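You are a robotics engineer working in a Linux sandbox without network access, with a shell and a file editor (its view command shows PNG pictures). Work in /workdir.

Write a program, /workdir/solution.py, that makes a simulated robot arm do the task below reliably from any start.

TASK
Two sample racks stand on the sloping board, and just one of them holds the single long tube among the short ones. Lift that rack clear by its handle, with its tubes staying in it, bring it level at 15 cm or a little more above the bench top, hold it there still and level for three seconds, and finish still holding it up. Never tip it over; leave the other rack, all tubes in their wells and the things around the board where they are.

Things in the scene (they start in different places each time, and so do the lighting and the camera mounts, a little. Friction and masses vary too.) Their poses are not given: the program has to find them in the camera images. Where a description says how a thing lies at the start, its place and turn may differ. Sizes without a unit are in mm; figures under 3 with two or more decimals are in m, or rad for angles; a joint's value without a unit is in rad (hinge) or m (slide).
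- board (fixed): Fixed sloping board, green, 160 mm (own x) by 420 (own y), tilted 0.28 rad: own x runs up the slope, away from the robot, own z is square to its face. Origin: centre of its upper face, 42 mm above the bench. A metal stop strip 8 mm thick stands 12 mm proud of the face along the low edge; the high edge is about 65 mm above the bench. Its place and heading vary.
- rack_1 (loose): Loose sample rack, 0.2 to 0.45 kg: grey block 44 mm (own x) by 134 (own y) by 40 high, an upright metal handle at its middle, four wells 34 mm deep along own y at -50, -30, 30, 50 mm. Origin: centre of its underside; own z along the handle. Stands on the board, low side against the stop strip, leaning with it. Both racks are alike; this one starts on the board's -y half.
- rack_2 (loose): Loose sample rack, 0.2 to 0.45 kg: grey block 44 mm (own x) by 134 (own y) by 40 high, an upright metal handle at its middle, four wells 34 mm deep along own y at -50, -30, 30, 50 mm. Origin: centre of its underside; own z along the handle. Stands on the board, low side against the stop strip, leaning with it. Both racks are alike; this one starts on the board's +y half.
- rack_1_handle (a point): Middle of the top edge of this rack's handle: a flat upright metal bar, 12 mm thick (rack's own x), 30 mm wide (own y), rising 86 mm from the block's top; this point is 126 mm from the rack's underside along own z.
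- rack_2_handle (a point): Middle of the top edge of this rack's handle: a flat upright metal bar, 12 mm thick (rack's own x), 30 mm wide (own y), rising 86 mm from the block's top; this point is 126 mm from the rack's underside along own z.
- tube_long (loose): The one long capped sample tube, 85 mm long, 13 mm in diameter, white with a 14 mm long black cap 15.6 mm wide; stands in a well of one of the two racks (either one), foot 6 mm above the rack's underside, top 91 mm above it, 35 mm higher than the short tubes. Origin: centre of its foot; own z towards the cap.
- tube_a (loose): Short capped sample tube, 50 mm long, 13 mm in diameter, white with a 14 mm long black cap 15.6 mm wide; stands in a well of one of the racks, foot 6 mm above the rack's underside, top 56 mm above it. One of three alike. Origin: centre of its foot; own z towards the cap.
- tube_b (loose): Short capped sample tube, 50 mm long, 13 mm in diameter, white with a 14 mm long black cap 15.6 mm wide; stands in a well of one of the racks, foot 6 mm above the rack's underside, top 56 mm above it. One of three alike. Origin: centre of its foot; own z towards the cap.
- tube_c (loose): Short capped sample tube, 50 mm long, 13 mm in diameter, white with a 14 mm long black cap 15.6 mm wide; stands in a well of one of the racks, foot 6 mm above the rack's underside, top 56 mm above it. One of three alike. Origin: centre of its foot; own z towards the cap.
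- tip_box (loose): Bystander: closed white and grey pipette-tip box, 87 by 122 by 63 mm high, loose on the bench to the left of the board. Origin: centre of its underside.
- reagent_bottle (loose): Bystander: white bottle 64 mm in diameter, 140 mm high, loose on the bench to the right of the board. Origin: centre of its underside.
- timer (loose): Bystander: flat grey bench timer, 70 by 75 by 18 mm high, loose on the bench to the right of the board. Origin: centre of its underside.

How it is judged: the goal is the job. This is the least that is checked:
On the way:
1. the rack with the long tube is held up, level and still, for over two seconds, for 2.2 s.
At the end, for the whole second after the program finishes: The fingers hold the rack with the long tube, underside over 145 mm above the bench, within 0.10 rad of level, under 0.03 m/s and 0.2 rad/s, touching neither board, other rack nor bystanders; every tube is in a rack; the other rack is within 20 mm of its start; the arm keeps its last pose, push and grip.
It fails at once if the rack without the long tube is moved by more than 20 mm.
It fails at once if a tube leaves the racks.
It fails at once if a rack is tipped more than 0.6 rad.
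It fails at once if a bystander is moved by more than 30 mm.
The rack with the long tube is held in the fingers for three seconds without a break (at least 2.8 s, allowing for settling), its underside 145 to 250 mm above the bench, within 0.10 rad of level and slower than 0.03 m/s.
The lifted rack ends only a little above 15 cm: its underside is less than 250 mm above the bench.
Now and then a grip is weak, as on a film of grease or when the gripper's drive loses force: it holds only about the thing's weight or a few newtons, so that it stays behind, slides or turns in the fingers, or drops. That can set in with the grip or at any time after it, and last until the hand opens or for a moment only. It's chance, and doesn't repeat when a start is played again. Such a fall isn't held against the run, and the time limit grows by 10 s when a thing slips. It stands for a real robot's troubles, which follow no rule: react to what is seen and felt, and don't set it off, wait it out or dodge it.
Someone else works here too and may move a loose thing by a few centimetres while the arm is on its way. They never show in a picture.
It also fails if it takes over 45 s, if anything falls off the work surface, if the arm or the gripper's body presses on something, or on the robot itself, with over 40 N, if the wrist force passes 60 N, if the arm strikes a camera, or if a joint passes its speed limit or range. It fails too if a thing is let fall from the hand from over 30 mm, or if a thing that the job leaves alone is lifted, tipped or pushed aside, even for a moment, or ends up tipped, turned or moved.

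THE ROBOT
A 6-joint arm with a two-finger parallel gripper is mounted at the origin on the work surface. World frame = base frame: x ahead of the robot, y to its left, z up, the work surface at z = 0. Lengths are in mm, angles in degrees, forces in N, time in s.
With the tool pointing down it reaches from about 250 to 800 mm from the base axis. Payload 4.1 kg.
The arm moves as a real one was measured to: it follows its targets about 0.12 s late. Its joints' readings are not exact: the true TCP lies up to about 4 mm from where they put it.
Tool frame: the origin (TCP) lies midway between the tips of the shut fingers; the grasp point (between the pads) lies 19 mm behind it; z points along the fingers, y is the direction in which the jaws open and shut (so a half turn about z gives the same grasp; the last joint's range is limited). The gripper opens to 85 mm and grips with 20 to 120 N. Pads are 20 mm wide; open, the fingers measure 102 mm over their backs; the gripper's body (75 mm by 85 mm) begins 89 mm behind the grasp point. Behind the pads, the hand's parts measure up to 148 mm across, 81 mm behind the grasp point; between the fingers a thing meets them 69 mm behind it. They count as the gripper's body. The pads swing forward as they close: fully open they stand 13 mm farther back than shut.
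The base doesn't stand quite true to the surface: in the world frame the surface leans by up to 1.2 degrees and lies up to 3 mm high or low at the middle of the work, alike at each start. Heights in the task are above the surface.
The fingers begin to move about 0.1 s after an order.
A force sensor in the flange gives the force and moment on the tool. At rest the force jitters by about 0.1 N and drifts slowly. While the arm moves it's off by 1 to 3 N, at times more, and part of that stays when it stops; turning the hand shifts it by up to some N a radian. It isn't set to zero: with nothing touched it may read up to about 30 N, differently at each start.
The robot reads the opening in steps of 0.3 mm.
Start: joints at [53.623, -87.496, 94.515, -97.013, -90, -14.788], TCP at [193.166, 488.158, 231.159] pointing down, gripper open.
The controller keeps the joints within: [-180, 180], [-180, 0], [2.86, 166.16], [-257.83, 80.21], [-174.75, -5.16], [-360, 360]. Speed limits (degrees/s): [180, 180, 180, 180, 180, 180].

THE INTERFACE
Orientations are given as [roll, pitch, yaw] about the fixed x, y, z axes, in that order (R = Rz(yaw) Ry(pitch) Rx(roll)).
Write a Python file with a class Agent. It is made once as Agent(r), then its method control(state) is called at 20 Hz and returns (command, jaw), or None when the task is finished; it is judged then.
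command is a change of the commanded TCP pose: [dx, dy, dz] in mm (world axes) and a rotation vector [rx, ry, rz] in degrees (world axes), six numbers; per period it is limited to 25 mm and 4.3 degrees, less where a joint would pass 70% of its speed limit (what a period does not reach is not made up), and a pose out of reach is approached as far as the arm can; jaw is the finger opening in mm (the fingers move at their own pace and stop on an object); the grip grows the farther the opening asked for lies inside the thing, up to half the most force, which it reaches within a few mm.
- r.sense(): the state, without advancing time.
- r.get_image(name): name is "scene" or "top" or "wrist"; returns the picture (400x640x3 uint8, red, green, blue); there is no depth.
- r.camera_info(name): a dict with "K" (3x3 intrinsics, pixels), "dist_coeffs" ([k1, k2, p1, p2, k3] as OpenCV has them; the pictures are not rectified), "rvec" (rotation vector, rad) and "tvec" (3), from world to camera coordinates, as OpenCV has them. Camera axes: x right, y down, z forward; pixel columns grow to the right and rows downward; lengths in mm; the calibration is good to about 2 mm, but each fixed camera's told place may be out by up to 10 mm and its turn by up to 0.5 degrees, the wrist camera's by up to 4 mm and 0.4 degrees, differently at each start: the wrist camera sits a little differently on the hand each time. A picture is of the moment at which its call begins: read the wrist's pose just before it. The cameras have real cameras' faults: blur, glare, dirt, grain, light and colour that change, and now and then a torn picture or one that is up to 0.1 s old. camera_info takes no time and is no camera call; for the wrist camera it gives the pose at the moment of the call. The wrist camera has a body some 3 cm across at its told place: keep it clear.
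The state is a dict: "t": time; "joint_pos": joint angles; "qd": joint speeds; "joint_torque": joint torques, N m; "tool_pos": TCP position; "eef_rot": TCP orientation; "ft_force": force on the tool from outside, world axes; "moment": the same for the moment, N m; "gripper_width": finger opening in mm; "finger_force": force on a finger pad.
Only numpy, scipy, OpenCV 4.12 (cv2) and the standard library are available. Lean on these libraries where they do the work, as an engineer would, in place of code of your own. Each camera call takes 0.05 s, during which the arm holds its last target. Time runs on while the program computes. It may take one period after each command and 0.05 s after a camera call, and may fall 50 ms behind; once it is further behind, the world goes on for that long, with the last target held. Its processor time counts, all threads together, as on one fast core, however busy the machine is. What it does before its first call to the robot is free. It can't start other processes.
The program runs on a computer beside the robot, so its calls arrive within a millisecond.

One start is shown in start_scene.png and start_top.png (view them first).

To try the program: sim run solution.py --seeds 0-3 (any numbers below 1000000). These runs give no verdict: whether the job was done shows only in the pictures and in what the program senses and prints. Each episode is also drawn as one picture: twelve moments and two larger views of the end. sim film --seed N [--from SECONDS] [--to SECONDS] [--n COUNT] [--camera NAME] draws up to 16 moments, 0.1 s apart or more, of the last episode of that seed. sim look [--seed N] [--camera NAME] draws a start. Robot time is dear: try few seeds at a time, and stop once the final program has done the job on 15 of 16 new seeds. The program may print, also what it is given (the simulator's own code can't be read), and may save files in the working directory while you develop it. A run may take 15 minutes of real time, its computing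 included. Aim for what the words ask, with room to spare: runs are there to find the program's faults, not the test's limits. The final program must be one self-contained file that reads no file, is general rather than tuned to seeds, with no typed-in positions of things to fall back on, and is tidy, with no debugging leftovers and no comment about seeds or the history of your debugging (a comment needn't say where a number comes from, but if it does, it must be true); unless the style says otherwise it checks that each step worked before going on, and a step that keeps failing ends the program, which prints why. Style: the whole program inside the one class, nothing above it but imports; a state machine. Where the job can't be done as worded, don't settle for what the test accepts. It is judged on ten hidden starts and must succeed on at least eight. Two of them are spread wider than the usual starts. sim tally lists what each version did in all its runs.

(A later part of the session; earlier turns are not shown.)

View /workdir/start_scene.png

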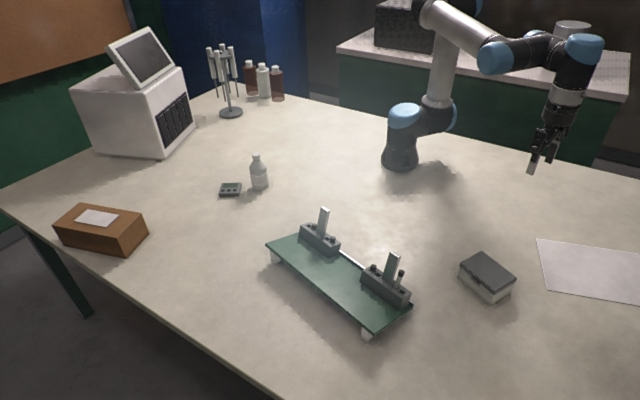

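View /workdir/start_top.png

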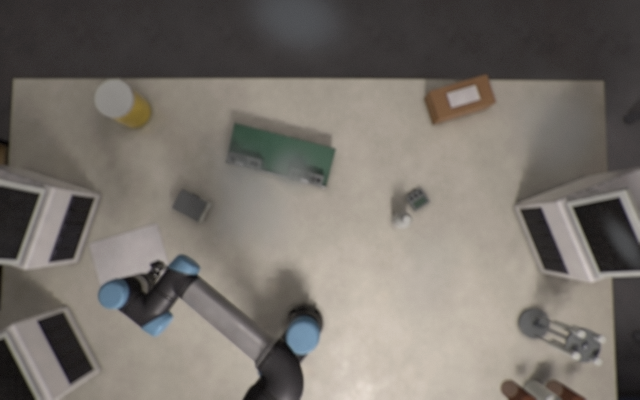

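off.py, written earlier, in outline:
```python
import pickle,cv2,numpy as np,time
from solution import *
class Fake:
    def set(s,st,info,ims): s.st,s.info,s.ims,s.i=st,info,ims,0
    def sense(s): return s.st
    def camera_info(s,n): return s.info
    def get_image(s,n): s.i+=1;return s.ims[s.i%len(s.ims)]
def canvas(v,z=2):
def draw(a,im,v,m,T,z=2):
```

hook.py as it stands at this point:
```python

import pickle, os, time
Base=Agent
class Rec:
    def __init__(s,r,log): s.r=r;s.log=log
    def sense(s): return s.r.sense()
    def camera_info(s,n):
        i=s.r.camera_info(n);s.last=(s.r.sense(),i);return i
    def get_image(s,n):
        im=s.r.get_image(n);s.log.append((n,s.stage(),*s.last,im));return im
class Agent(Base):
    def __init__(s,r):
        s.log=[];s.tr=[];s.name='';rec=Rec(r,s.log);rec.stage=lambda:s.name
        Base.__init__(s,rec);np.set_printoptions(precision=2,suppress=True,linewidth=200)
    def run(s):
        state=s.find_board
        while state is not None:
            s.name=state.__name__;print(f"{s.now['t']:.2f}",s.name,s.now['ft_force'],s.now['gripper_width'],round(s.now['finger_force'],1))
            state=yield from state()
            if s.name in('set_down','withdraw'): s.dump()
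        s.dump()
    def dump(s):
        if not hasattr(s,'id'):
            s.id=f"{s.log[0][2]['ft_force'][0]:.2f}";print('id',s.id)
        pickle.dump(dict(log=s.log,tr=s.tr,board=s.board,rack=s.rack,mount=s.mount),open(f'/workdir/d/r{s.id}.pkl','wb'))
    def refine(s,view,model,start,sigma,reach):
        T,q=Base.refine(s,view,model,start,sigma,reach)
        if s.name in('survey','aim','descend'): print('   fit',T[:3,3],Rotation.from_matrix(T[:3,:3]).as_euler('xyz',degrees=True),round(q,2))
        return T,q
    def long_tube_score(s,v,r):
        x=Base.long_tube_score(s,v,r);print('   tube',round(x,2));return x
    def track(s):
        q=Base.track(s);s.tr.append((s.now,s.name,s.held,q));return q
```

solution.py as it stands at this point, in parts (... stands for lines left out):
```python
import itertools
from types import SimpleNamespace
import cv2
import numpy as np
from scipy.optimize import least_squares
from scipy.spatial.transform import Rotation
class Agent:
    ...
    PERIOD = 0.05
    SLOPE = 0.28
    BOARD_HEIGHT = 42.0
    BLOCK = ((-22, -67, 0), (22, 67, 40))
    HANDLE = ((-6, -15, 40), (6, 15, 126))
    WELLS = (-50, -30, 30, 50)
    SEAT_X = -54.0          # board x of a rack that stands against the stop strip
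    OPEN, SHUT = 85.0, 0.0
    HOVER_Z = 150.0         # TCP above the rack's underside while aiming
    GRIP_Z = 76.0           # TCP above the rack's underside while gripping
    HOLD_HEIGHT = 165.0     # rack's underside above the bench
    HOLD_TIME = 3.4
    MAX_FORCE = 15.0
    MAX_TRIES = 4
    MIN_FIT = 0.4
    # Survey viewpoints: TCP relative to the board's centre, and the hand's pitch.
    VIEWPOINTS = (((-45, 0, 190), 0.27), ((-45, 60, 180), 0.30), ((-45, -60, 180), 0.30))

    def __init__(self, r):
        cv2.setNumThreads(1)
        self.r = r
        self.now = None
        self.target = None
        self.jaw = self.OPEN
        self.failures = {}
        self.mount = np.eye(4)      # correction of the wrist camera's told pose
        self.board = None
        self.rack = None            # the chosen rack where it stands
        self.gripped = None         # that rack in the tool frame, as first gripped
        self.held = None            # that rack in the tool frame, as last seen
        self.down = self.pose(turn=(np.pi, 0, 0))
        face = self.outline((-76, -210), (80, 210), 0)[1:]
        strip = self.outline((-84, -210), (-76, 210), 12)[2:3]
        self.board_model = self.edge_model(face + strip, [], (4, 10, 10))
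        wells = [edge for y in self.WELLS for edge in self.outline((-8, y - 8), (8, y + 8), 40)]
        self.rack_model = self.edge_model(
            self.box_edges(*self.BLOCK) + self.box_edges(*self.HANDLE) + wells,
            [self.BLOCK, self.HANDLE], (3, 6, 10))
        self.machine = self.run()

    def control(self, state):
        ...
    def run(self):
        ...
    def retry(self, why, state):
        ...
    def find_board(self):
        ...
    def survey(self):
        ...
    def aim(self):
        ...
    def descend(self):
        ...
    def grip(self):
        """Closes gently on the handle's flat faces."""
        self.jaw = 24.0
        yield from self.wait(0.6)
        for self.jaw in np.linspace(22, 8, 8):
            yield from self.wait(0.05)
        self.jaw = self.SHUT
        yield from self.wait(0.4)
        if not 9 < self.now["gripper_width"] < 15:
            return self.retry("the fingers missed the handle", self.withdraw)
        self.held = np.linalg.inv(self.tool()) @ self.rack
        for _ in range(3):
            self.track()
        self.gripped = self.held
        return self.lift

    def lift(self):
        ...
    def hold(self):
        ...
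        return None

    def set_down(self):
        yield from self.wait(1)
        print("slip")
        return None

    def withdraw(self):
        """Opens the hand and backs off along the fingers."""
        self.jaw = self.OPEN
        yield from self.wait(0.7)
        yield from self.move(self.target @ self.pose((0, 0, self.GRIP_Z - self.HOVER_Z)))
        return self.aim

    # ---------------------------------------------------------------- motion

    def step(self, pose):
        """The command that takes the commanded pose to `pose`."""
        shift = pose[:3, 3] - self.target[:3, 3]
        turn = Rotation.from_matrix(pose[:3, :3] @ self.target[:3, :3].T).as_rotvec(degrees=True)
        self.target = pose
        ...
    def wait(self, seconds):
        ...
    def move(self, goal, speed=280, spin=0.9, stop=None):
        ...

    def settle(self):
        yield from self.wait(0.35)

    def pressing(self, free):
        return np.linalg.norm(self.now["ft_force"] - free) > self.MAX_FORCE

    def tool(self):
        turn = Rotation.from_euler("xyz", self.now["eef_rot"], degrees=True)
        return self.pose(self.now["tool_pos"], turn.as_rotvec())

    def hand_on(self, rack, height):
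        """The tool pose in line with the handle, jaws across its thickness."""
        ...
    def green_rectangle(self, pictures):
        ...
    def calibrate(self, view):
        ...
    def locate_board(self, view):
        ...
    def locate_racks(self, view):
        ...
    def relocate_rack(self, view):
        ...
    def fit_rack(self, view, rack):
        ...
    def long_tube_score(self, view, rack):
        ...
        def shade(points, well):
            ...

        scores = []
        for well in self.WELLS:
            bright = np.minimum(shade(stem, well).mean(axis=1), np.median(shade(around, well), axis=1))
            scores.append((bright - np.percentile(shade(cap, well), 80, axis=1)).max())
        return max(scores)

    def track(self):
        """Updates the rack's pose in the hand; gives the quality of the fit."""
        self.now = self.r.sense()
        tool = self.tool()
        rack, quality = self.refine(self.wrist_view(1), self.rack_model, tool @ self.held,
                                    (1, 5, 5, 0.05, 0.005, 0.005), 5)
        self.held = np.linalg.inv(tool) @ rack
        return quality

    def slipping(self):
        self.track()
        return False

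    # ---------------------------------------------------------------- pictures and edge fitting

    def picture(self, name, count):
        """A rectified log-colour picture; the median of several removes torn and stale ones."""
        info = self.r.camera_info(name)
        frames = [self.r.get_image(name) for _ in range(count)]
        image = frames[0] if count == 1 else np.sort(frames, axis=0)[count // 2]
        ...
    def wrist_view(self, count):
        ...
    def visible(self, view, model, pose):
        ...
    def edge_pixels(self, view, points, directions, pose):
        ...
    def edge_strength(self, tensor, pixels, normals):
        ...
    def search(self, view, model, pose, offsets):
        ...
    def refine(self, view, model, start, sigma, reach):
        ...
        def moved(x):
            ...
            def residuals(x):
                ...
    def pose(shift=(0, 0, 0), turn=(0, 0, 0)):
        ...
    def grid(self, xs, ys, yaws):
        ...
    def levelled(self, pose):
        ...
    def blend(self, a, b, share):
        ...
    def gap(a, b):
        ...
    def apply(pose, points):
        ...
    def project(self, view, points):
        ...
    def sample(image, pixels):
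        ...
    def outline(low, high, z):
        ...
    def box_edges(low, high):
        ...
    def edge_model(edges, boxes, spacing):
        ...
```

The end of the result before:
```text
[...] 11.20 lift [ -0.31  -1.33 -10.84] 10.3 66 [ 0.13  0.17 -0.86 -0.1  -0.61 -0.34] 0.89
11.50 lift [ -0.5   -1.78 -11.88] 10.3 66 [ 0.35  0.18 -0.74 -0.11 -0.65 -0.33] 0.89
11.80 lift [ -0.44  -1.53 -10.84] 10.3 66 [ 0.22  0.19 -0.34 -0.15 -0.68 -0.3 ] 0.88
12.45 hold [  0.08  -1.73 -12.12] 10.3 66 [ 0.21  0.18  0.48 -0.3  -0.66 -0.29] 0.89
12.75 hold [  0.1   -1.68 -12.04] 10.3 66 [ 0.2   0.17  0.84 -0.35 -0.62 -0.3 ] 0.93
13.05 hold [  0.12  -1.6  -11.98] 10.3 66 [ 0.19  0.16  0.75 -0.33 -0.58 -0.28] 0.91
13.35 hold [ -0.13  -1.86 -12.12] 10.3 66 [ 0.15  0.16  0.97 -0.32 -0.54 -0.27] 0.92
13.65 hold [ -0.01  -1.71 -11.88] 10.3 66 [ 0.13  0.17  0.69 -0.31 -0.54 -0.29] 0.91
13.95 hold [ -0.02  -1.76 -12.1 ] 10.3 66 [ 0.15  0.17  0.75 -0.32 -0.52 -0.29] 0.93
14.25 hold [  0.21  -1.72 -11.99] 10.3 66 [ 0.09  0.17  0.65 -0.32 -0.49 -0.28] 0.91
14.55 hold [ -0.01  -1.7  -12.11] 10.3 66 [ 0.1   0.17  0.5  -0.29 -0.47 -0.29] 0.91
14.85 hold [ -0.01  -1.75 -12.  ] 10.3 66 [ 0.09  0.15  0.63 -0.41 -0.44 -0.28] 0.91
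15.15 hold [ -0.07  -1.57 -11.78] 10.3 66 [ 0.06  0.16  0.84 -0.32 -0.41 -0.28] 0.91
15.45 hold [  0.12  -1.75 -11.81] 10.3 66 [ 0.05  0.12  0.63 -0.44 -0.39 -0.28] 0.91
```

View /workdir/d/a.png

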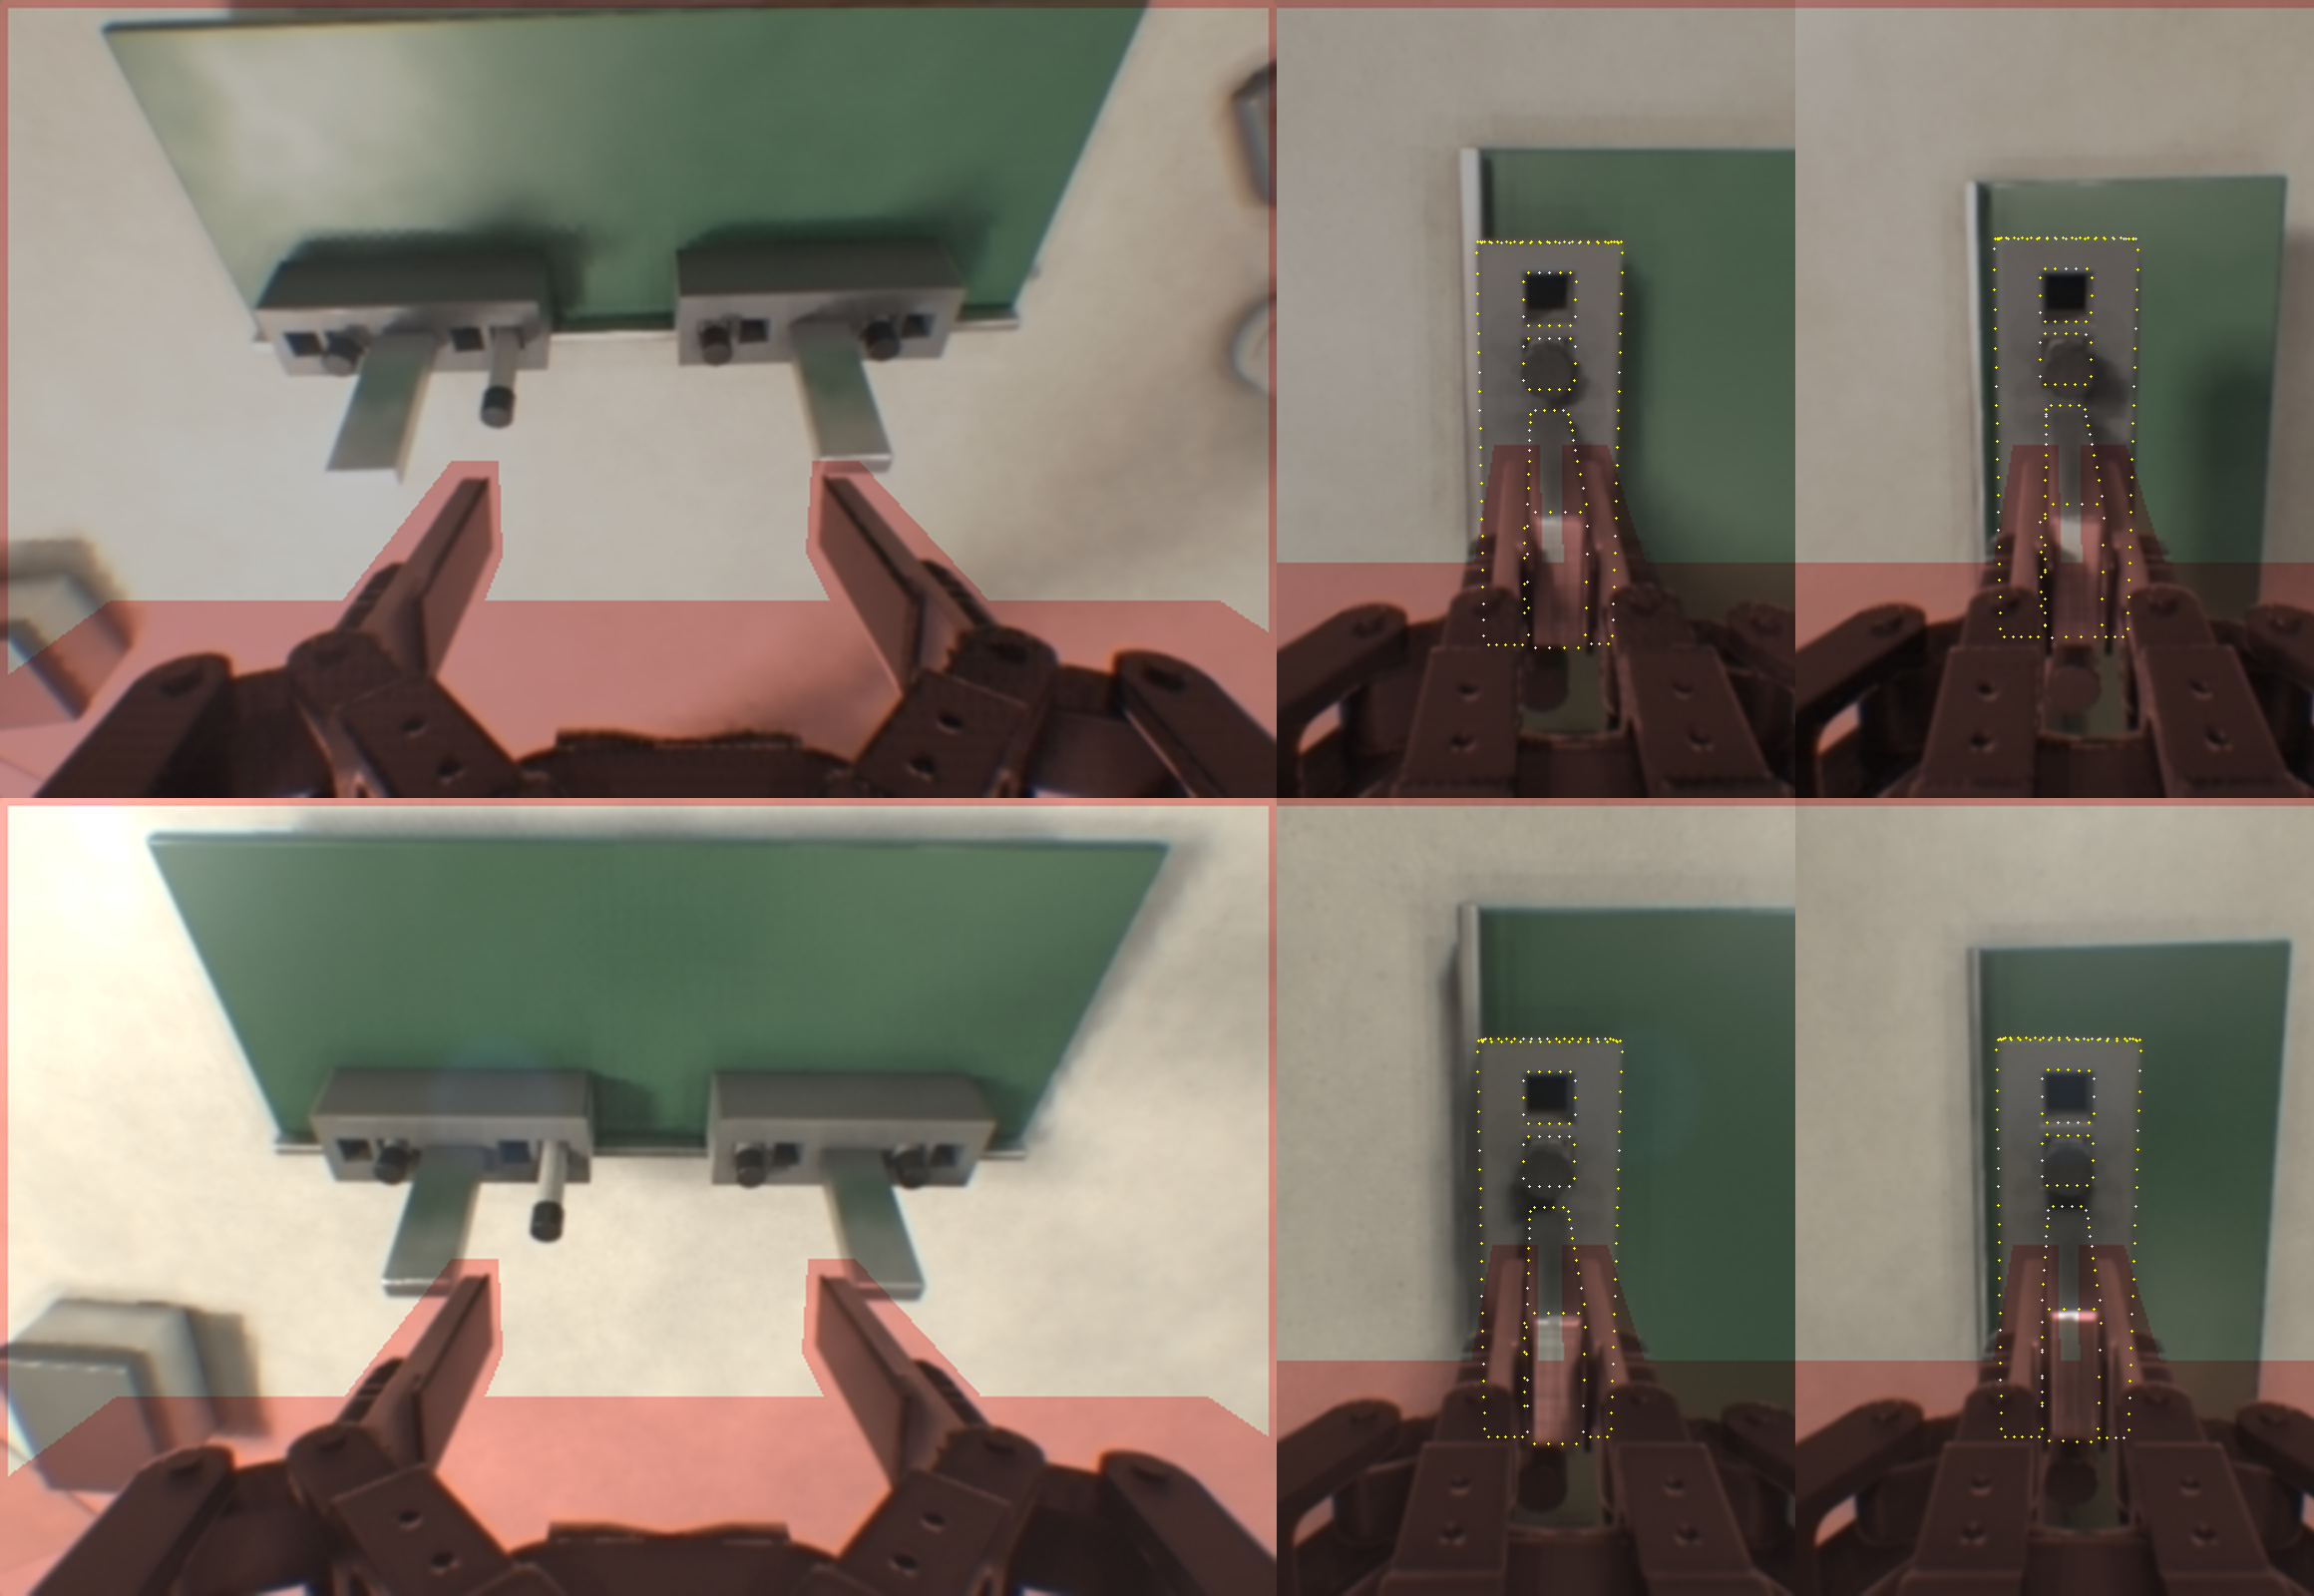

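```bash
cd /workdir; cat > t2.py <<'E'
from off import *
import sys
out=[]
for id in sys.argv[1:]:
    o=pickle.load(open(f'd/r{id}.pkl','rb'));print(id)
    f=Fake();a=Agent(f);a.mount=o['mount']
    L=[l for l in o['log'] if l[1] in('grip','lift','hold')]
    cols=[];G=None
    for l in L:
        f.set(l[2],l[3],[l[4]]);v=a.wrist_view(1)
        if G is None: G=np.linalg.inv(a.tool())@o['rack']
        P=np.array([(0,67,40),(0,15,126)],float);px=a.project(v,a.apply(a.tool()@G,P))
        r=np.arange(90,350.);c=np.interp(r,px[:,1],px[:,0])
        cols.append(a.sample(v.log,np.stack([c[:,None]+np.arange(-3,4),r[:,None]+np.zeros(7)],-1)).mean(1))
    im=np.exp(np.stack(cols,1))-10;im=np.uint8(np.clip(im*110/np.median(im),0,255))
    out.append(cv2.resize(im,None,fx=6,fy=4,interpolation=cv2.INTER_NEAREST))
    print([round(l[2]['finger_force']) for l in L][:15])
cv2.imwrite('d/a.png',np.hstack(out)[...,::-1])
E
python3 t2.py 2.97 0.73 -0.22 2.62
```

View /workdir/d/a.png

```text
2.97
[59, 59, 59, 59, 59, 58, 58, 58, 58, 58, 58, 58, 58, 58, 58]
0.73
[60, 60, 60, 60, 60, 59, 59, 59, 59, 59, 59, 59, 59, 59, 59]
-0.22
[27, 22, 21, 20, 20, 20, 19, 66, 66, 66, 66, 66, 66, 66, 66]
2.62
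[59, 59, 59, 59, 59, 58, 58, 58, 58, 58, 58, 58, 58, 58, 58]
```

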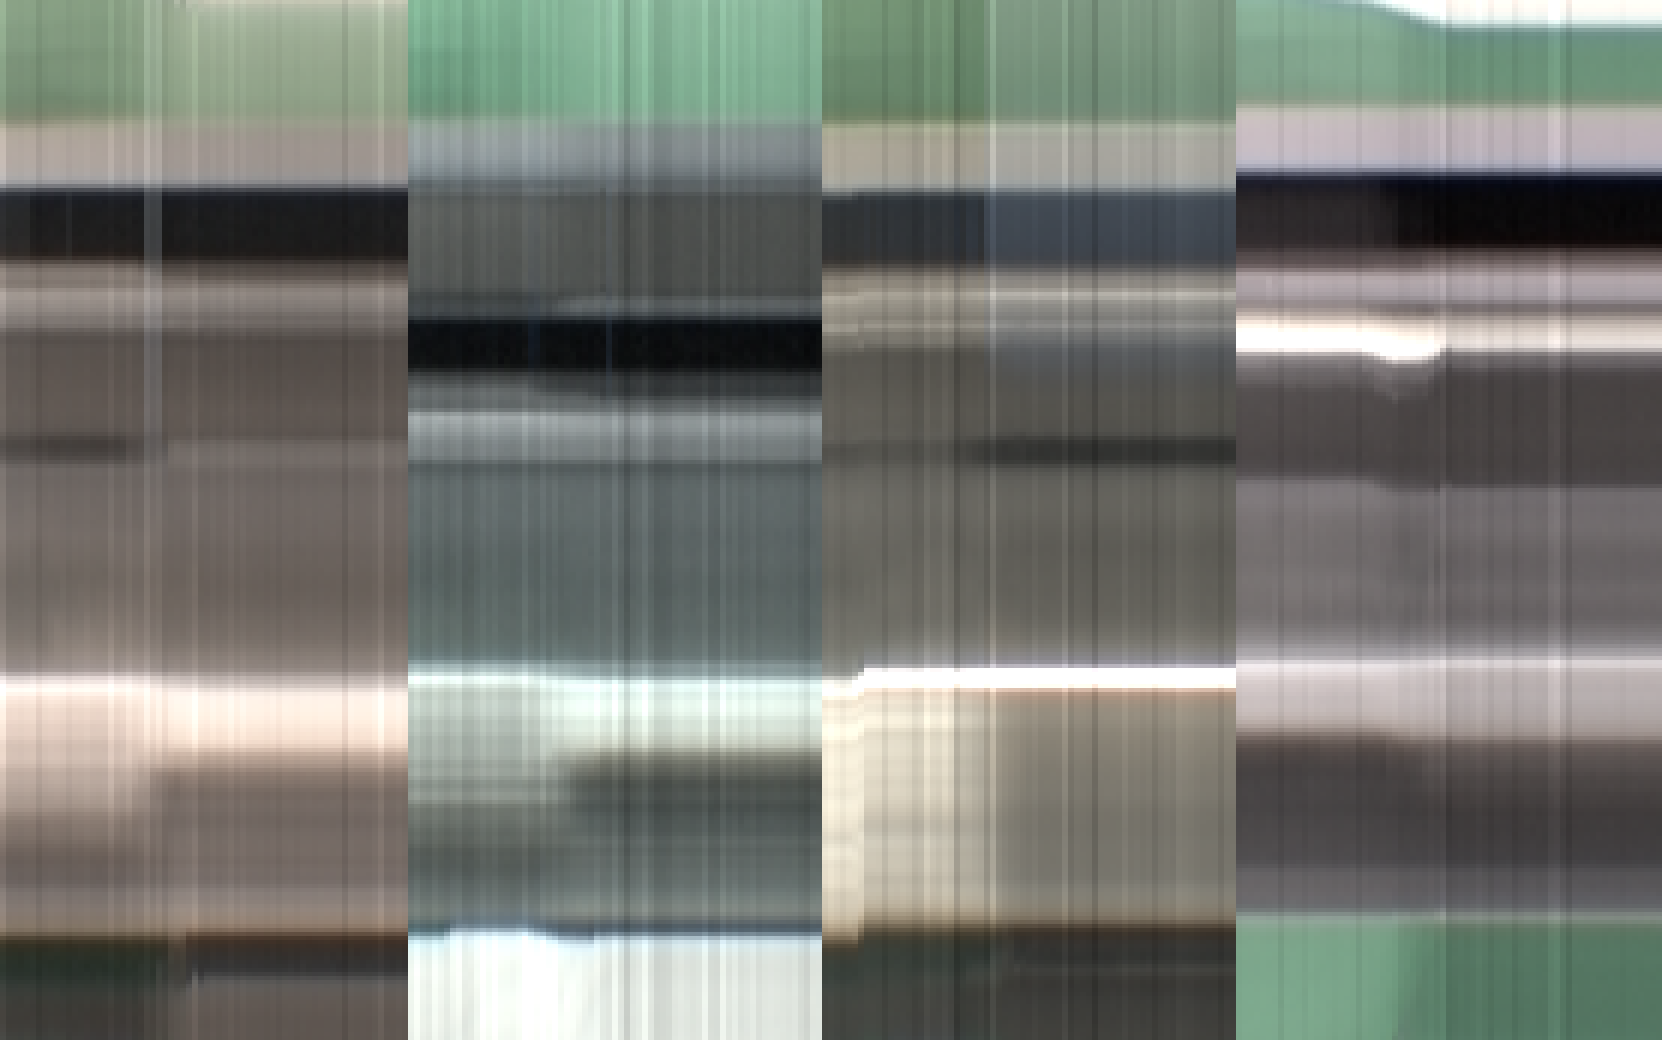

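```bash
cd /workdir; python3 - <<'E'
s=open('solution.py').read()
def rep(a,b):
    global s
    assert s.count(a)==1,a
    s=s.replace(a,b)
def between(a,b,new):
    global s
    i=s.index(a);j=s.index(b,i);s=s[:i]+new+s[j:]
rep('''    MAX_TRIES = 4
''','''    MIN_GRIP = 35.0
    MAX_SLIDE, MAX_SWING = 5.0, 0.04
    MAX_TRIES = 4
''')
rep("(((-45, 0, 190), 0.27), ((-45, 60, 180), 0.30), ((-45, -60, 180), 0.30))","(((-45, 0, 195), 0.24), ((-45, 60, 195), 0.27), ((-45, -60, 195), 0.27))")
rep('''        self.held = None            # that rack in the tool frame, as last seen
''','''        self.slip = np.zeros(2)     # its slide and swing in the fingers since then
        self.alarms = 0             # successive looks at which the grip seemed wrong
''')
rep('''        self.machine = self.run()
''','''        # Cross edges (y, z, weight) that show between the shut fingers.
        self.marks = np.array([(67, 40, 3), (15, 126, 4), (-15, 126, 3),
                               (58, 40, 1), (42, 40, 1), (38, 40, 1), (22, 40, 1)], float)
        self.machine = self.run()
''')
between('''        self.held = np.linalg.inv(self.tool()) @ self.rack''','''    def withdraw''','''        if self.now["finger_force"] < self.MIN_GRIP:
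            return self.retry("the grip is weak", self.regrip)
        self.gripped = np.linalg.inv(self.tool()) @ self.rack
        self.gripped = self.held(self.measure_slip(self.wrist_view(3), (-4, 4), (-0.03, 0.03)))
        self.slip, self.alarms = np.zeros(2), 0
        return self.lift

    def regrip(self):
        """Lets go of the standing rack, to take it afresh."""
        self.jaw = self.OPEN
        yield from self.wait(0.6)
        return self.descend

    def lift(self):
        """Draws the rack clear of the stop strip, then raises and levels it."""
        clear = self.rack @ self.pose((4, 0, 25))
        raised = self.levelled(self.rack)
        raised[2, 3] = self.bench() + self.HOLD_HEIGHT
        raised = raised @ self.pose((10, 0, 0))
        for rack, speed in ((clear, 60), (raised, 130)):
            arrived = yield from self.move(rack @ np.linalg.inv(self.gripped), speed=speed,
                                           spin=0.4, stop=self.slipping)
            if not arrived:
                return self.set_down
        yield from self.wait(0.25)
        return self.hold

    def hold(self):
        """Keeps still until the rack has hung unmoved in a firm grip for the whole time."""
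        since, slip = self.now["t"], self.slip
        while self.now["t"] - since < self.HOLD_TIME or self.alarms:
            if self.slipping():
                return self.set_down
            if not self.alarms and abs(self.slip[0] - slip[0]) > 2:
                since, slip = self.now["t"], self.slip
            yield from self.wait(0.05)
        rack = self.tool() @ self.held(self.slip)
        height, tilt = rack[2, 3] - self.bench(), np.arccos(min(rack[2, 2], 1))
        if height < 150 or tilt > 0.07:
            return self.set_down
        print(f"{self.now['t']:.1f} s: done: the rack is {height:.0f} mm above the bench, "
              f"{tilt:.3f} rad from level")
        return None

    def set_down(self):
        """Puts a slipping rack back in its place: quickly at first, the last part by feel."""
        for height, speed in ((15, 170), (2, 25)):
            if self.empty():
                break
            goal = self.rack @ self.pose((3, 0, height)) @ np.linalg.inv(self.held(self.slip))
            if goal[2, 3] < self.target[2, 3]:
                free = self.now["ft_force"]
                arrived = yield from self.move(goal, speed=speed,
                                               stop=lambda: self.pressing(free) or self.empty())
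                if not arrived:
                    break
                yield from self.wait(0.15)
            self.track()
        if self.empty():
            return self.retry("the rack fell from the fingers", self.withdraw)
        return self.retry("the rack slipped and was set down", self.withdraw)

''')
between('''    def withdraw''','''    # ---------------------------------------------------------------- motion''','''    def withdraw(self):
        """Opens the hand and backs off along the fingers until it is above the handle."""
        self.jaw = self.OPEN
        yield from self.wait(0.7)
        height = (np.linalg.inv(self.rack) @ self.target)[2, 3]
        yield from self.move(self.target @ self.pose((0, 0, min(height - self.HOVER_Z, 0))))
        return self.aim

''')
rep('''    def tool(self):''','''    def empty(self):
        return self.now["gripper_width"] < 7

    def bench(self):
        return self.board[2, 3] - self.BOARD_HEIGHT

    def tool(self):''')
between('''    def track(self):''','''    # ---------------------------------------------------------------- pictures''','''    # ---------------------------------------------------------------- watching the grip

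    def held(self, slip):
        """The rack in the tool frame after a slide down the fingers and a swing between them."""
        slide, swing = slip
        pivot = self.GRIP_Z + 20
        return (self.gripped @ self.pose((0, 0, pivot), (swing, 0, 0))
                @ self.pose((0, 0, -pivot - slide)))

    def measure_slip(self, view, slides, swings):
        """The slide and swing, within the given ranges, that best explain the rack's cross edges."""
        slips = np.array(list(itertools.product(np.arange(slides[0], slides[1] + 0.1, 1.0),
                                                np.arange(swings[0], swings[1] + 0.001, 0.01))))
        poses = self.tool() @ np.array([self.held(slip) for slip in slips])
        points = np.array([(x, y, z) for y, z, _ in self.marks for x in (-3, -1, 1, 3)])
        pixels, normals = self.edge_pixels(view, points, np.array([1.0, 0, 0]), poses)
        strength = self.edge_strength(cv2.GaussianBlur(view.tensor, (0, 0), 1), pixels, normals)
        scores = np.average(strength / (strength + 0.04), axis=1, weights=np.repeat(self.marks[:, 2], 4))
        return slips[np.argmax(scores)]

    def track(self):
        slide, swing = self.slip
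        self.slip = self.measure_slip(self.wrist_view(1), (max(slide - 12, -3), min(slide + 20, 50)),
                                      (swing - 0.08, swing + 0.08))

    def slipping(self):
        """Looks and feels; true if the rack is gone, or is slack or shifted twice running."""
        self.track()
        wrong = (self.slip[0] > self.MAX_SLIDE or abs(self.slip[1]) > self.MAX_SWING
                 or self.now["finger_force"] < self.MIN_GRIP)
        self.alarms = self.alarms + 1 if wrong else 0
        return self.empty() or self.alarms >= 2

''')
open('solution.py','w').write(s)
h=open('hook.py').read()
h=h.replace("q=Base.track(s);s.tr.append((s.now,s.name,s.held,q));return q","""Base.track(s);s.tr.append((s.now,s.name,s.slip))
        if s.slip[0]>2 or abs(s.slip[1])>.025 or s.now['finger_force']<50: print(f"   {s.now['t']:.2f} slip",s.slip,s.now['ft_force'],round(s.now['gripper_width'],1),round(s.now['finger_force']),round(s.now['tool_pos'][2]))""")
open('hook.py','w').write(h)
E
cat > t3.py <<'E'
from off import *
import sys
for id in sys.argv[1:]:
  o=pickle.load(open(f'd/r{id}.pkl','rb'));print(id)
  for fake in((0,0),(-10,0),(-5,.06)):
    f=Fake();a=Agent(f);a.mount=o['mount']
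    L=[l for l in o['log'] if l[1] in('grip','lift','hold')]
    l=L[0];f.set(l[2],l[3],[l[4]]);v=a.wrist_view(1)
    a.gripped=np.linalg.inv(a.tool())@o['rack'];s0=a.measure_slip(v,(-4,4),(-.03,.03));a.gripped=a.held(s0);a.gripped=a.held(fake)
    S=[];t=time.process_time()
    for l in L: f.set(l[2],l[3],[l[4]]);a.track();S.append(a.slip)
    S=np.array(S);print(s0,fake,S.min(0),S.max(0),(time.process_time()-t)/len(L))
E
python3 t3.py 2.97 0.73 -0.22 2.62
```

```text
2.97
[1. 0.] (0, 0) [ 0. -0.] [1.   0.02] 0.032408218147058826
[1. 0.] (-10, 0) [10. -0.] [11.    0.02] 0.03651109617647058
[1. 0.] (-5, 0.06) [ 6.   -0.05] [ 7.   -0.04] 0.034684048147058825
0.73
[0. 0.] (0, 0) [-1. -0.] [1.   0.01] 0.028450186999999988
[0. 0.] (-10, 0) [ 9. -0.] [11.    0.01] 0.03828163418840578
[0. 0.] (-5, 0.06) [ 5.   -0.05] [ 6.   -0.05] 0.03811456233333334
-0.22
[0.   0.01] (0, 0) [ 0. -0.] [4.   0.01] 0.033335188231884055
[0.   0.01] (-10, 0) [10. -0.] [14.    0.01] 0.03675718428985507
[0.   0.01] (-5, 0.06) [ 6.   -0.05] [ 9.   -0.05] 0.03638314359420294
2.62
[2.   0.01] (0, 0) [-2. -0.] [ 0. -0.] 0.029869959605633767
[2.   0.01] (-10, 0) [ 8.   -0.01] [10. -0.] 0.03217503978873237
[2.   0.01] (-5, 0.06) [ 4.   -0.06] [ 6.   -0.05] 0.02561944084507042
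```

```bash
cd /workdir; sed -i 's/MAX_SLIDE, MAX_SWING = 5.0, 0.04/MAX_SLIDE, MAX_SWING = 5.0, 0.045/' solution.py; cat solution.py hook.py > dev.py; sim run dev.py --seeds 6-13 | cut -c1-150
```

```text
seed 6: ran (16.66 s, 0.46 s of it while the program computed)
  peaks (forces smoothed over 0.04 s; joint_speed as a share of its limit): {'wrist_N': 5.12, 'joint_speed': 0.5}
  printed:
    0.00 find_board [-2.72  7.3   0.79] 85.466 0.0
    0.41 survey [-2.75  7.27  0.81] 85.466 0.0
       fit [628.45  27.22 240.16] [-180.     13.75   20.  ] 1.0
       fit [661.97  48.26  43.94] [ -0.02 -16.03  20.93] 0.67
       fit [650.07 -67.05  29.  ] [ -0.14 -16.24  21.  ] 0.79
       fit [569.46 141.25  28.09] [ -0.17 -16.31  21.28] 0.75
       tube 0.63
       tube -0.17
    3.06 aim [-1.07  4.82 -0.12] 84.86200000000001 0.0
       fit [650.9  -68.17  28.42] [ -0.27 -16.56  21.16] 0.78
    5.54 descend [-5.79  8.02  1.48] 84.86200000000001 0.0
       fit [650.91 -67.25  27.1 ] [ -0.37 -16.6   21.24] 0.74
    7.46 grip [-5.41  7.5   1.06] 84.86200000000001 0.0
    8.86 lift [-5.31  8.11  3.29] 10.570000000000002 59.5
       10.31 slip [ 3.   -0.01] [-5.79  6.68 -3.7 ] 10.6 59 133
       10.61 slip [4.   0.04] [-5.64  6.47 -3.83] 10.6 59 154
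       11.01 slip [4.   0.04] [-5.98  7.7  -3.31] 10.6 59 190
       11.11 slip [3.   0.03] [-6.04  7.15 -2.71] 10.6 59 199
       11.21 slip [3.   0.03] [-5.17  6.91 -3.4 ] 10.6 59 208
       11.51 slip [3.   0.03] [-5.71  7.15 -2.97] 10.6 59 229
       11.61 slip [3.   0.03] [-5.63  7.57 -3.16] 10.6 59 233
    11.96 hold [-5.96  7.12 -4.12] 10.570000000000002 58.6
       11.96 slip [3.   0.03] [-5.96  7.12 -4.12] 10.6 59 239
       12.26 slip [3.   0.03] [-6.11  7.29 -3.83] 10.6 59 239
       12.36 slip [3.   0.03] [-6.06  7.1  -3.98] 10.6 59 239
       12.56 slip [3.   0.03] [-6.1   7.31 -3.88] 10.6 59 239
       12.66 slip [3.   0.03] [-6.    7.23 -3.8 ] 10.6 59 239
       12.86 slip [4.   0.05] [-5.88  7.25 -3.86] 10.6 59 239
       12.96 slip [3.   0.03] [-5.86  7.34 -3.83] 10.6 59 239
       13.06 slip [3.   0.03] [-6.02  7.27 -3.99] 10.6 59 239
       13.46 slip [3.   0.03] [-6.14  7.39 -4.05] 10.6 59 239
       13.56 slip [3.   0.03] [-5.97  7.24 -3.99] 10.6 59 239
       13.66 slip [3.   0.03] [-6.18  7.15 -3.84] 10.6 59 239
       13.86 slip [3.   0.02] [-6.12  7.19 -3.91] 10.6 59 239
       13.96 slip [3.   0.03] [-6.03  7.36 -4.11] 10.6 59 239
       14.06 slip [3.   0.03] [-6.05  7.19 -4.04] 10.6 59 239
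       14.96 slip [3.   0.03] [-6.21  7.27 -3.79] 10.6 59 239
       15.06 slip [4.   0.05] [-6.    7.17 -3.88] 10.6 59 239
       15.26 slip [3.   0.02] [-5.85  7.2  -3.8 ] 10.6 59 239
    15.4 s: done: the rack is 161 mm above the bench, 0.021 rad from level
    id -2.72
seed 7: ran (16.42 s, 0.32 s of it while the program computed)
  peaks (forces smoothed over 0.04 s; joint_speed as a share of its limit): {'wrist_N': 4.84, 'joint_speed': 0.46}
  printed:
    0.00 find_board [ 1.55 -5.11  0.53] 85.466 0.0
    0.35 survey [ 1.71 -5.01  0.57] 85.466 0.0
       fit [625.25 122.69 238.63] [180.    13.75   0.  ] 0.88
       fit [664.53 125.3   43.12] [ -0.26 -16.16   2.68] 0.69
       fit [604.04 247.98  26.68] [ -0.08 -16.43   2.52] 0.78
       fit [614.71  30.36  28.14] [ -0.49 -16.67   3.06] 0.82
       tube -0.26
       tube 1.16
    2.75 aim [ 1.32 -7.33  0.06] 84.86200000000001 0.0
       fit [617.15  29.43  30.53] [ -0.53 -17.06   2.89] 0.88
    5.30 descend [ 0.29 -4.12  1.35] 84.86200000000001 0.0
       fit [616.65  29.84  30.69] [ -0.54 -17.32   2.83] 0.82
    7.12 grip [ 0.31 -4.57  1.55] 84.86200000000001 0.0
    8.52 lift [-1.02 -4.22  4.75] 10.268 59.7
    11.72 hold [ 1.25 -5.06 -3.59] 10.268 58.6
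    15.1 s: done: the rack is 164 mm above the bench, 0.001 rad from level
    id 1.55
seed 8: ran (16.46 s, 0.41 s of it while the program computed)
  peaks (forces smoothed over 0.04 s; joint_speed as a share of its limit): {'wrist_N': 4.01, 'joint_speed': 0.5}
  printed:
    0.00 find_board [-0.18  0.09  4.69] 85.466 0.0
    0.42 survey [-0.12  0.24  4.61] 85.466 0.0
       fit [644.98 136.88 238.85] [-180.     13.75   37.5 ] 1.0
       fit [668.54 162.31  43.16] [  0.07 -16.25  37.08] 0.71
       fit [694.36  39.34  29.91] [ -0.07 -16.31  37.17] 0.86
       fit [570.28 204.03  27.95] [ -0.03 -16.31  36.92] 0.87
       tube 0.58
       tube -0.17
    2.83 aim [-1.71  2.92  5.87] 84.86200000000001 0.0
       fit [694.29  39.62  31.69] [ -0.18 -16.24  37.26] 0.86
    5.33 descend [ 4.99 -0.27  4.38] 84.86200000000001 0.0
       fit [694.2   39.92  30.77] [ -0.31 -16.52  37.31] 0.89
    7.16 grip [ 4.85 -0.57  4.27] 84.86200000000001 0.0
    8.56 lift [ 3.01 -1.08  6.72] 10.570000000000002 59.5
    11.76 hold [ 5.38 -0.35  0.83] 10.570000000000002 58.7
    15.2 s: done: the rack is 166 mm above the bench, 0.011 rad from level
    id -0.18
seed 9: ran (16.58 s, 0.33 s of it while the program computed)
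  peaks (forces smoothed over 0.04 s; joint_speed as a share of its limit): {'wrist_N': 5.12, 'joint_speed': 0.45}
  printed:
    0.00 find_board [-2.8  -1.86 -3.85] 85.466 0.0
    0.41 survey [-2.82 -1.76 -3.81] 85.466 0.0
       fit [547.21 -32.5  238.77] [-180.     13.75   27.5 ] 0.88
       fit [574.38 -14.54  43.64] [ -0.19 -16.3   27.54] 0.81
       fit [486.5   38.53  27.78] [ -0.09 -16.36  27.4 ] 0.77
       fit [ 567.35 -117.29   29.37] [ -0.26 -16.41  27.35] 0.77
       tube 0.7
       tube -0.26
    3.01 aim [-4.18 -2.98 -4.48] 84.86200000000001 0.0
       fit [486.99  39.3   27.69] [ -0.32 -16.65  27.5 ] 0.73
    5.47 descend [-3.11  0.29 -3.35] 84.86200000000001 0.0
       fit [487.12  39.31  26.91] [ -0.39 -16.97  27.47] 0.85
    7.28 grip [-3.61  0.17 -3.52] 84.86200000000001 0.0
    8.68 lift [-5.16  0.3   0.62] 10.570000000000002 59.5
    11.88 hold [-3.65  0.25 -9.21] 10.570000000000002 58.5
    15.3 s: done: the rack is 165 mm above the bench, 0.001 rad from level
    id -2.80
seed 10: ran (16.96 s, 0.46 s of it while the program computed)
  peaks (forces smoothed over 0.04 s; joint_speed as a share of its limit): {'wrist_N': 3.62, 'joint_speed': 0.47}
  printed:
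    0.00 find_board [1.96 9.51 5.54] 85.466 0.0
    0.44 survey [1.96 9.58 5.4 ] 85.466 0.0
       fit [648.76  16.39 237.14] [-180.     13.75  -15.  ] 1.0
       fit [687.86   6.5   42.45] [  0.26 -16.63 -14.6 ] 0.67
       fit [665.14 122.58  28.01] [  0.27 -16.49 -14.61] 0.85
       fit [ 605.99 -105.31   26.75] [  0.32 -16.4  -14.71] 0.87
       tube -0.13
       tube 0.88
    3.19 aim [ 3.3  11.69  5.55] 84.86200000000001 0.0
       fit [ 606.12 -107.19   27.98] [ -0.04 -16.34 -14.21] 0.82
    5.73 descend [2.2  9.46 5.41] 84.86200000000001 0.0
       fit [ 606.1  -107.04   27.97] [ -0.1  -16.61 -14.37] 0.88
    7.56 grip [1.82 8.89 5.23] 84.86200000000001 0.0
    8.96 lift [1.03 9.4  7.86] 10.570000000000002 59.0
    12.16 hold [2.06 9.33 2.63] 10.570000000000002 58.5
    15.7 s: done: the rack is 165 mm above the bench, 0.010 rad from level
    id 1.96
seed 11: ran (16.65 s, 0.5 s of it while the program computed)
  peaks (forces smoothed over 0.04 s; joint_speed as a share of its limit): {'wrist_N': 7.82, 'joint_speed': 0.34}
  printed:
    0.00 find_board [-4.3   2.82 -3.38] 85.466 0.0
    0.40 survey [-4.19  2.66 -3.25] 85.466 0.0
       fit [453.92 -11.51 237.8 ] [-180.     13.75    0.  ] 1.0
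       fit [504.64  -6.94  41.16] [ -0.09 -16.35  -0.44] 0.45
       fit [451.78 -94.01  28.16] [ -0.14 -16.47  -0.63] 0.86
       fit [453.03 127.34  24.91] [ -0.15 -16.15  -0.46] 0.86
       tube -0.27
       tube 0.92
    2.80 aim [-5.04  4.29 -2.94] 84.86200000000001 0.0
       fit [456.01 128.75  29.15] [ -0.05 -16.37  -0.56] 0.74
    5.38 descend [-4.69  2.55 -3.02] 84.86200000000001 0.0
       fit [455.57 128.58  29.12] [ -0.06 -16.36  -0.3 ] 0.74
    7.25 grip [-4.92  3.18 -2.83] 84.86200000000001 0.0
    8.65 lift [-9.41  2.15  2.37] 10.570000000000002 58.9
    11.95 hold [-3.4   2.84 -7.37] 10.268 58.5
    15.3 s: done: the rack is 166 mm above the bench, 0.010 rad from level
    id -4.30
seed 12: ran (16.28 s, 0.48 s of it while the program computed)
  peaks (forces smoothed over 0.04 s; joint_speed as a share of its limit): {'wrist_N': 3.45, 'joint_speed': 0.46}
  printed:
    0.00 find_board [ 2.52  7.08 -1.82] 85.466 0.0
    0.48 survey [ 2.52  7.06 -1.69] 85.466 0.0
       fit [614.76 161.89 239.66] [-180.     13.75   -5.  ] 1.0
       fit [652.01 158.62  43.85] [ -0.2  -16.16  -4.75] 0.76
       fit [609.24 291.54  28.27] [ -0.2  -16.41  -4.36] 0.83
       fit [588.41  37.74  27.48] [ -0.13 -16.21  -4.72] 0.83
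       tube -0.29
       tube 0.92
    2.73 aim [ 2.44  8.84 -1.7 ] 84.86200000000001 0.0
       fit [588.25  36.99  28.87] [ -0.01 -16.5   -4.92] 0.85
    5.25 descend [ 2.68  7.   -1.92] 84.86200000000001 0.0
       fit [588.48  37.22  27.96] [  0.12 -16.62  -5.  ] 0.81
    7.08 grip [ 2.92  6.9  -1.88] 84.86200000000001 0.0
    8.48 lift [ 3.89  6.27 -0.96] 10.570000000000002 59.5
    11.58 hold [ 2.13  6.85 -3.98] 10.570000000000002 59.2
    15.0 s: done: the rack is 163 mm above the bench, 0.001 rad from level
    id 2.52
seed 13: ran (16.67 s, 0.47 s of it while the program computed)
  peaks (forces smoothed over 0.04 s; joint_speed as a share of its limit): {'wrist_N': 3.78, 'joint_speed': 0.35}
  printed:
    0.00 find_board [-1.6  12.38  3.46] 85.466 0.0
    0.47 survey [-1.62 12.35  3.45] 85.466 0.0
       fit [607.21  67.53 239.27] [180.    13.75  -2.5 ] 1.0
       fit [640.75  69.75  43.84] [ -0.15 -16.33   0.28] 0.72
       fit [586.42 201.04  26.76] [ -0.22 -16.41   0.48] 0.89
       fit [587.83 -18.12  28.34] [ -0.27 -16.38   0.3 ] 0.78
       tube 0.85
       tube -0.31
    2.98 aim [ 2.17 15.37  3.45] 84.86200000000001 0.0
       fit [588.71 201.82  27.39] [ -0.09 -16.71   0.12] 0.75
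    5.51 descend [-2.44 11.43  2.9 ] 84.86200000000001 0.0
       fit [588.36 201.49  27.59] [ -0.05 -17.15   0.22] 0.77
    7.38 grip [-2.56 11.29  3.1 ] 84.86200000000001 0.0
    8.78 lift [-3.03 11.17  5.44] 10.570000000000002 59.6
    11.97 hold [-1.01 11.31  0.06] 10.570000000000002 58.7
    15.4 s: done: the rack is 165 mm above the bench, 0.001 rad from level
    id -1.60
seed 6 drawn, picture: /workdir/pics/film_24_6.png
seed 7 drawn, picture: /workdir/pics/film_24_7.png
seed 8 drawn, picture: /workdir/pics/film_24_8.png
seed 9 drawn, picture: /workdir/pics/film_24_9.png
seed 10 drawn, picture: /workdir/pics/film_24_10.png
seed 11 drawn, picture: /workdir/pics/film_24_11.png
seed 12 drawn, picture: /workdir/pics/film_24_12.png
seed 13 drawn, picture: /workdir/pics/film_24_13.png
8 run
```

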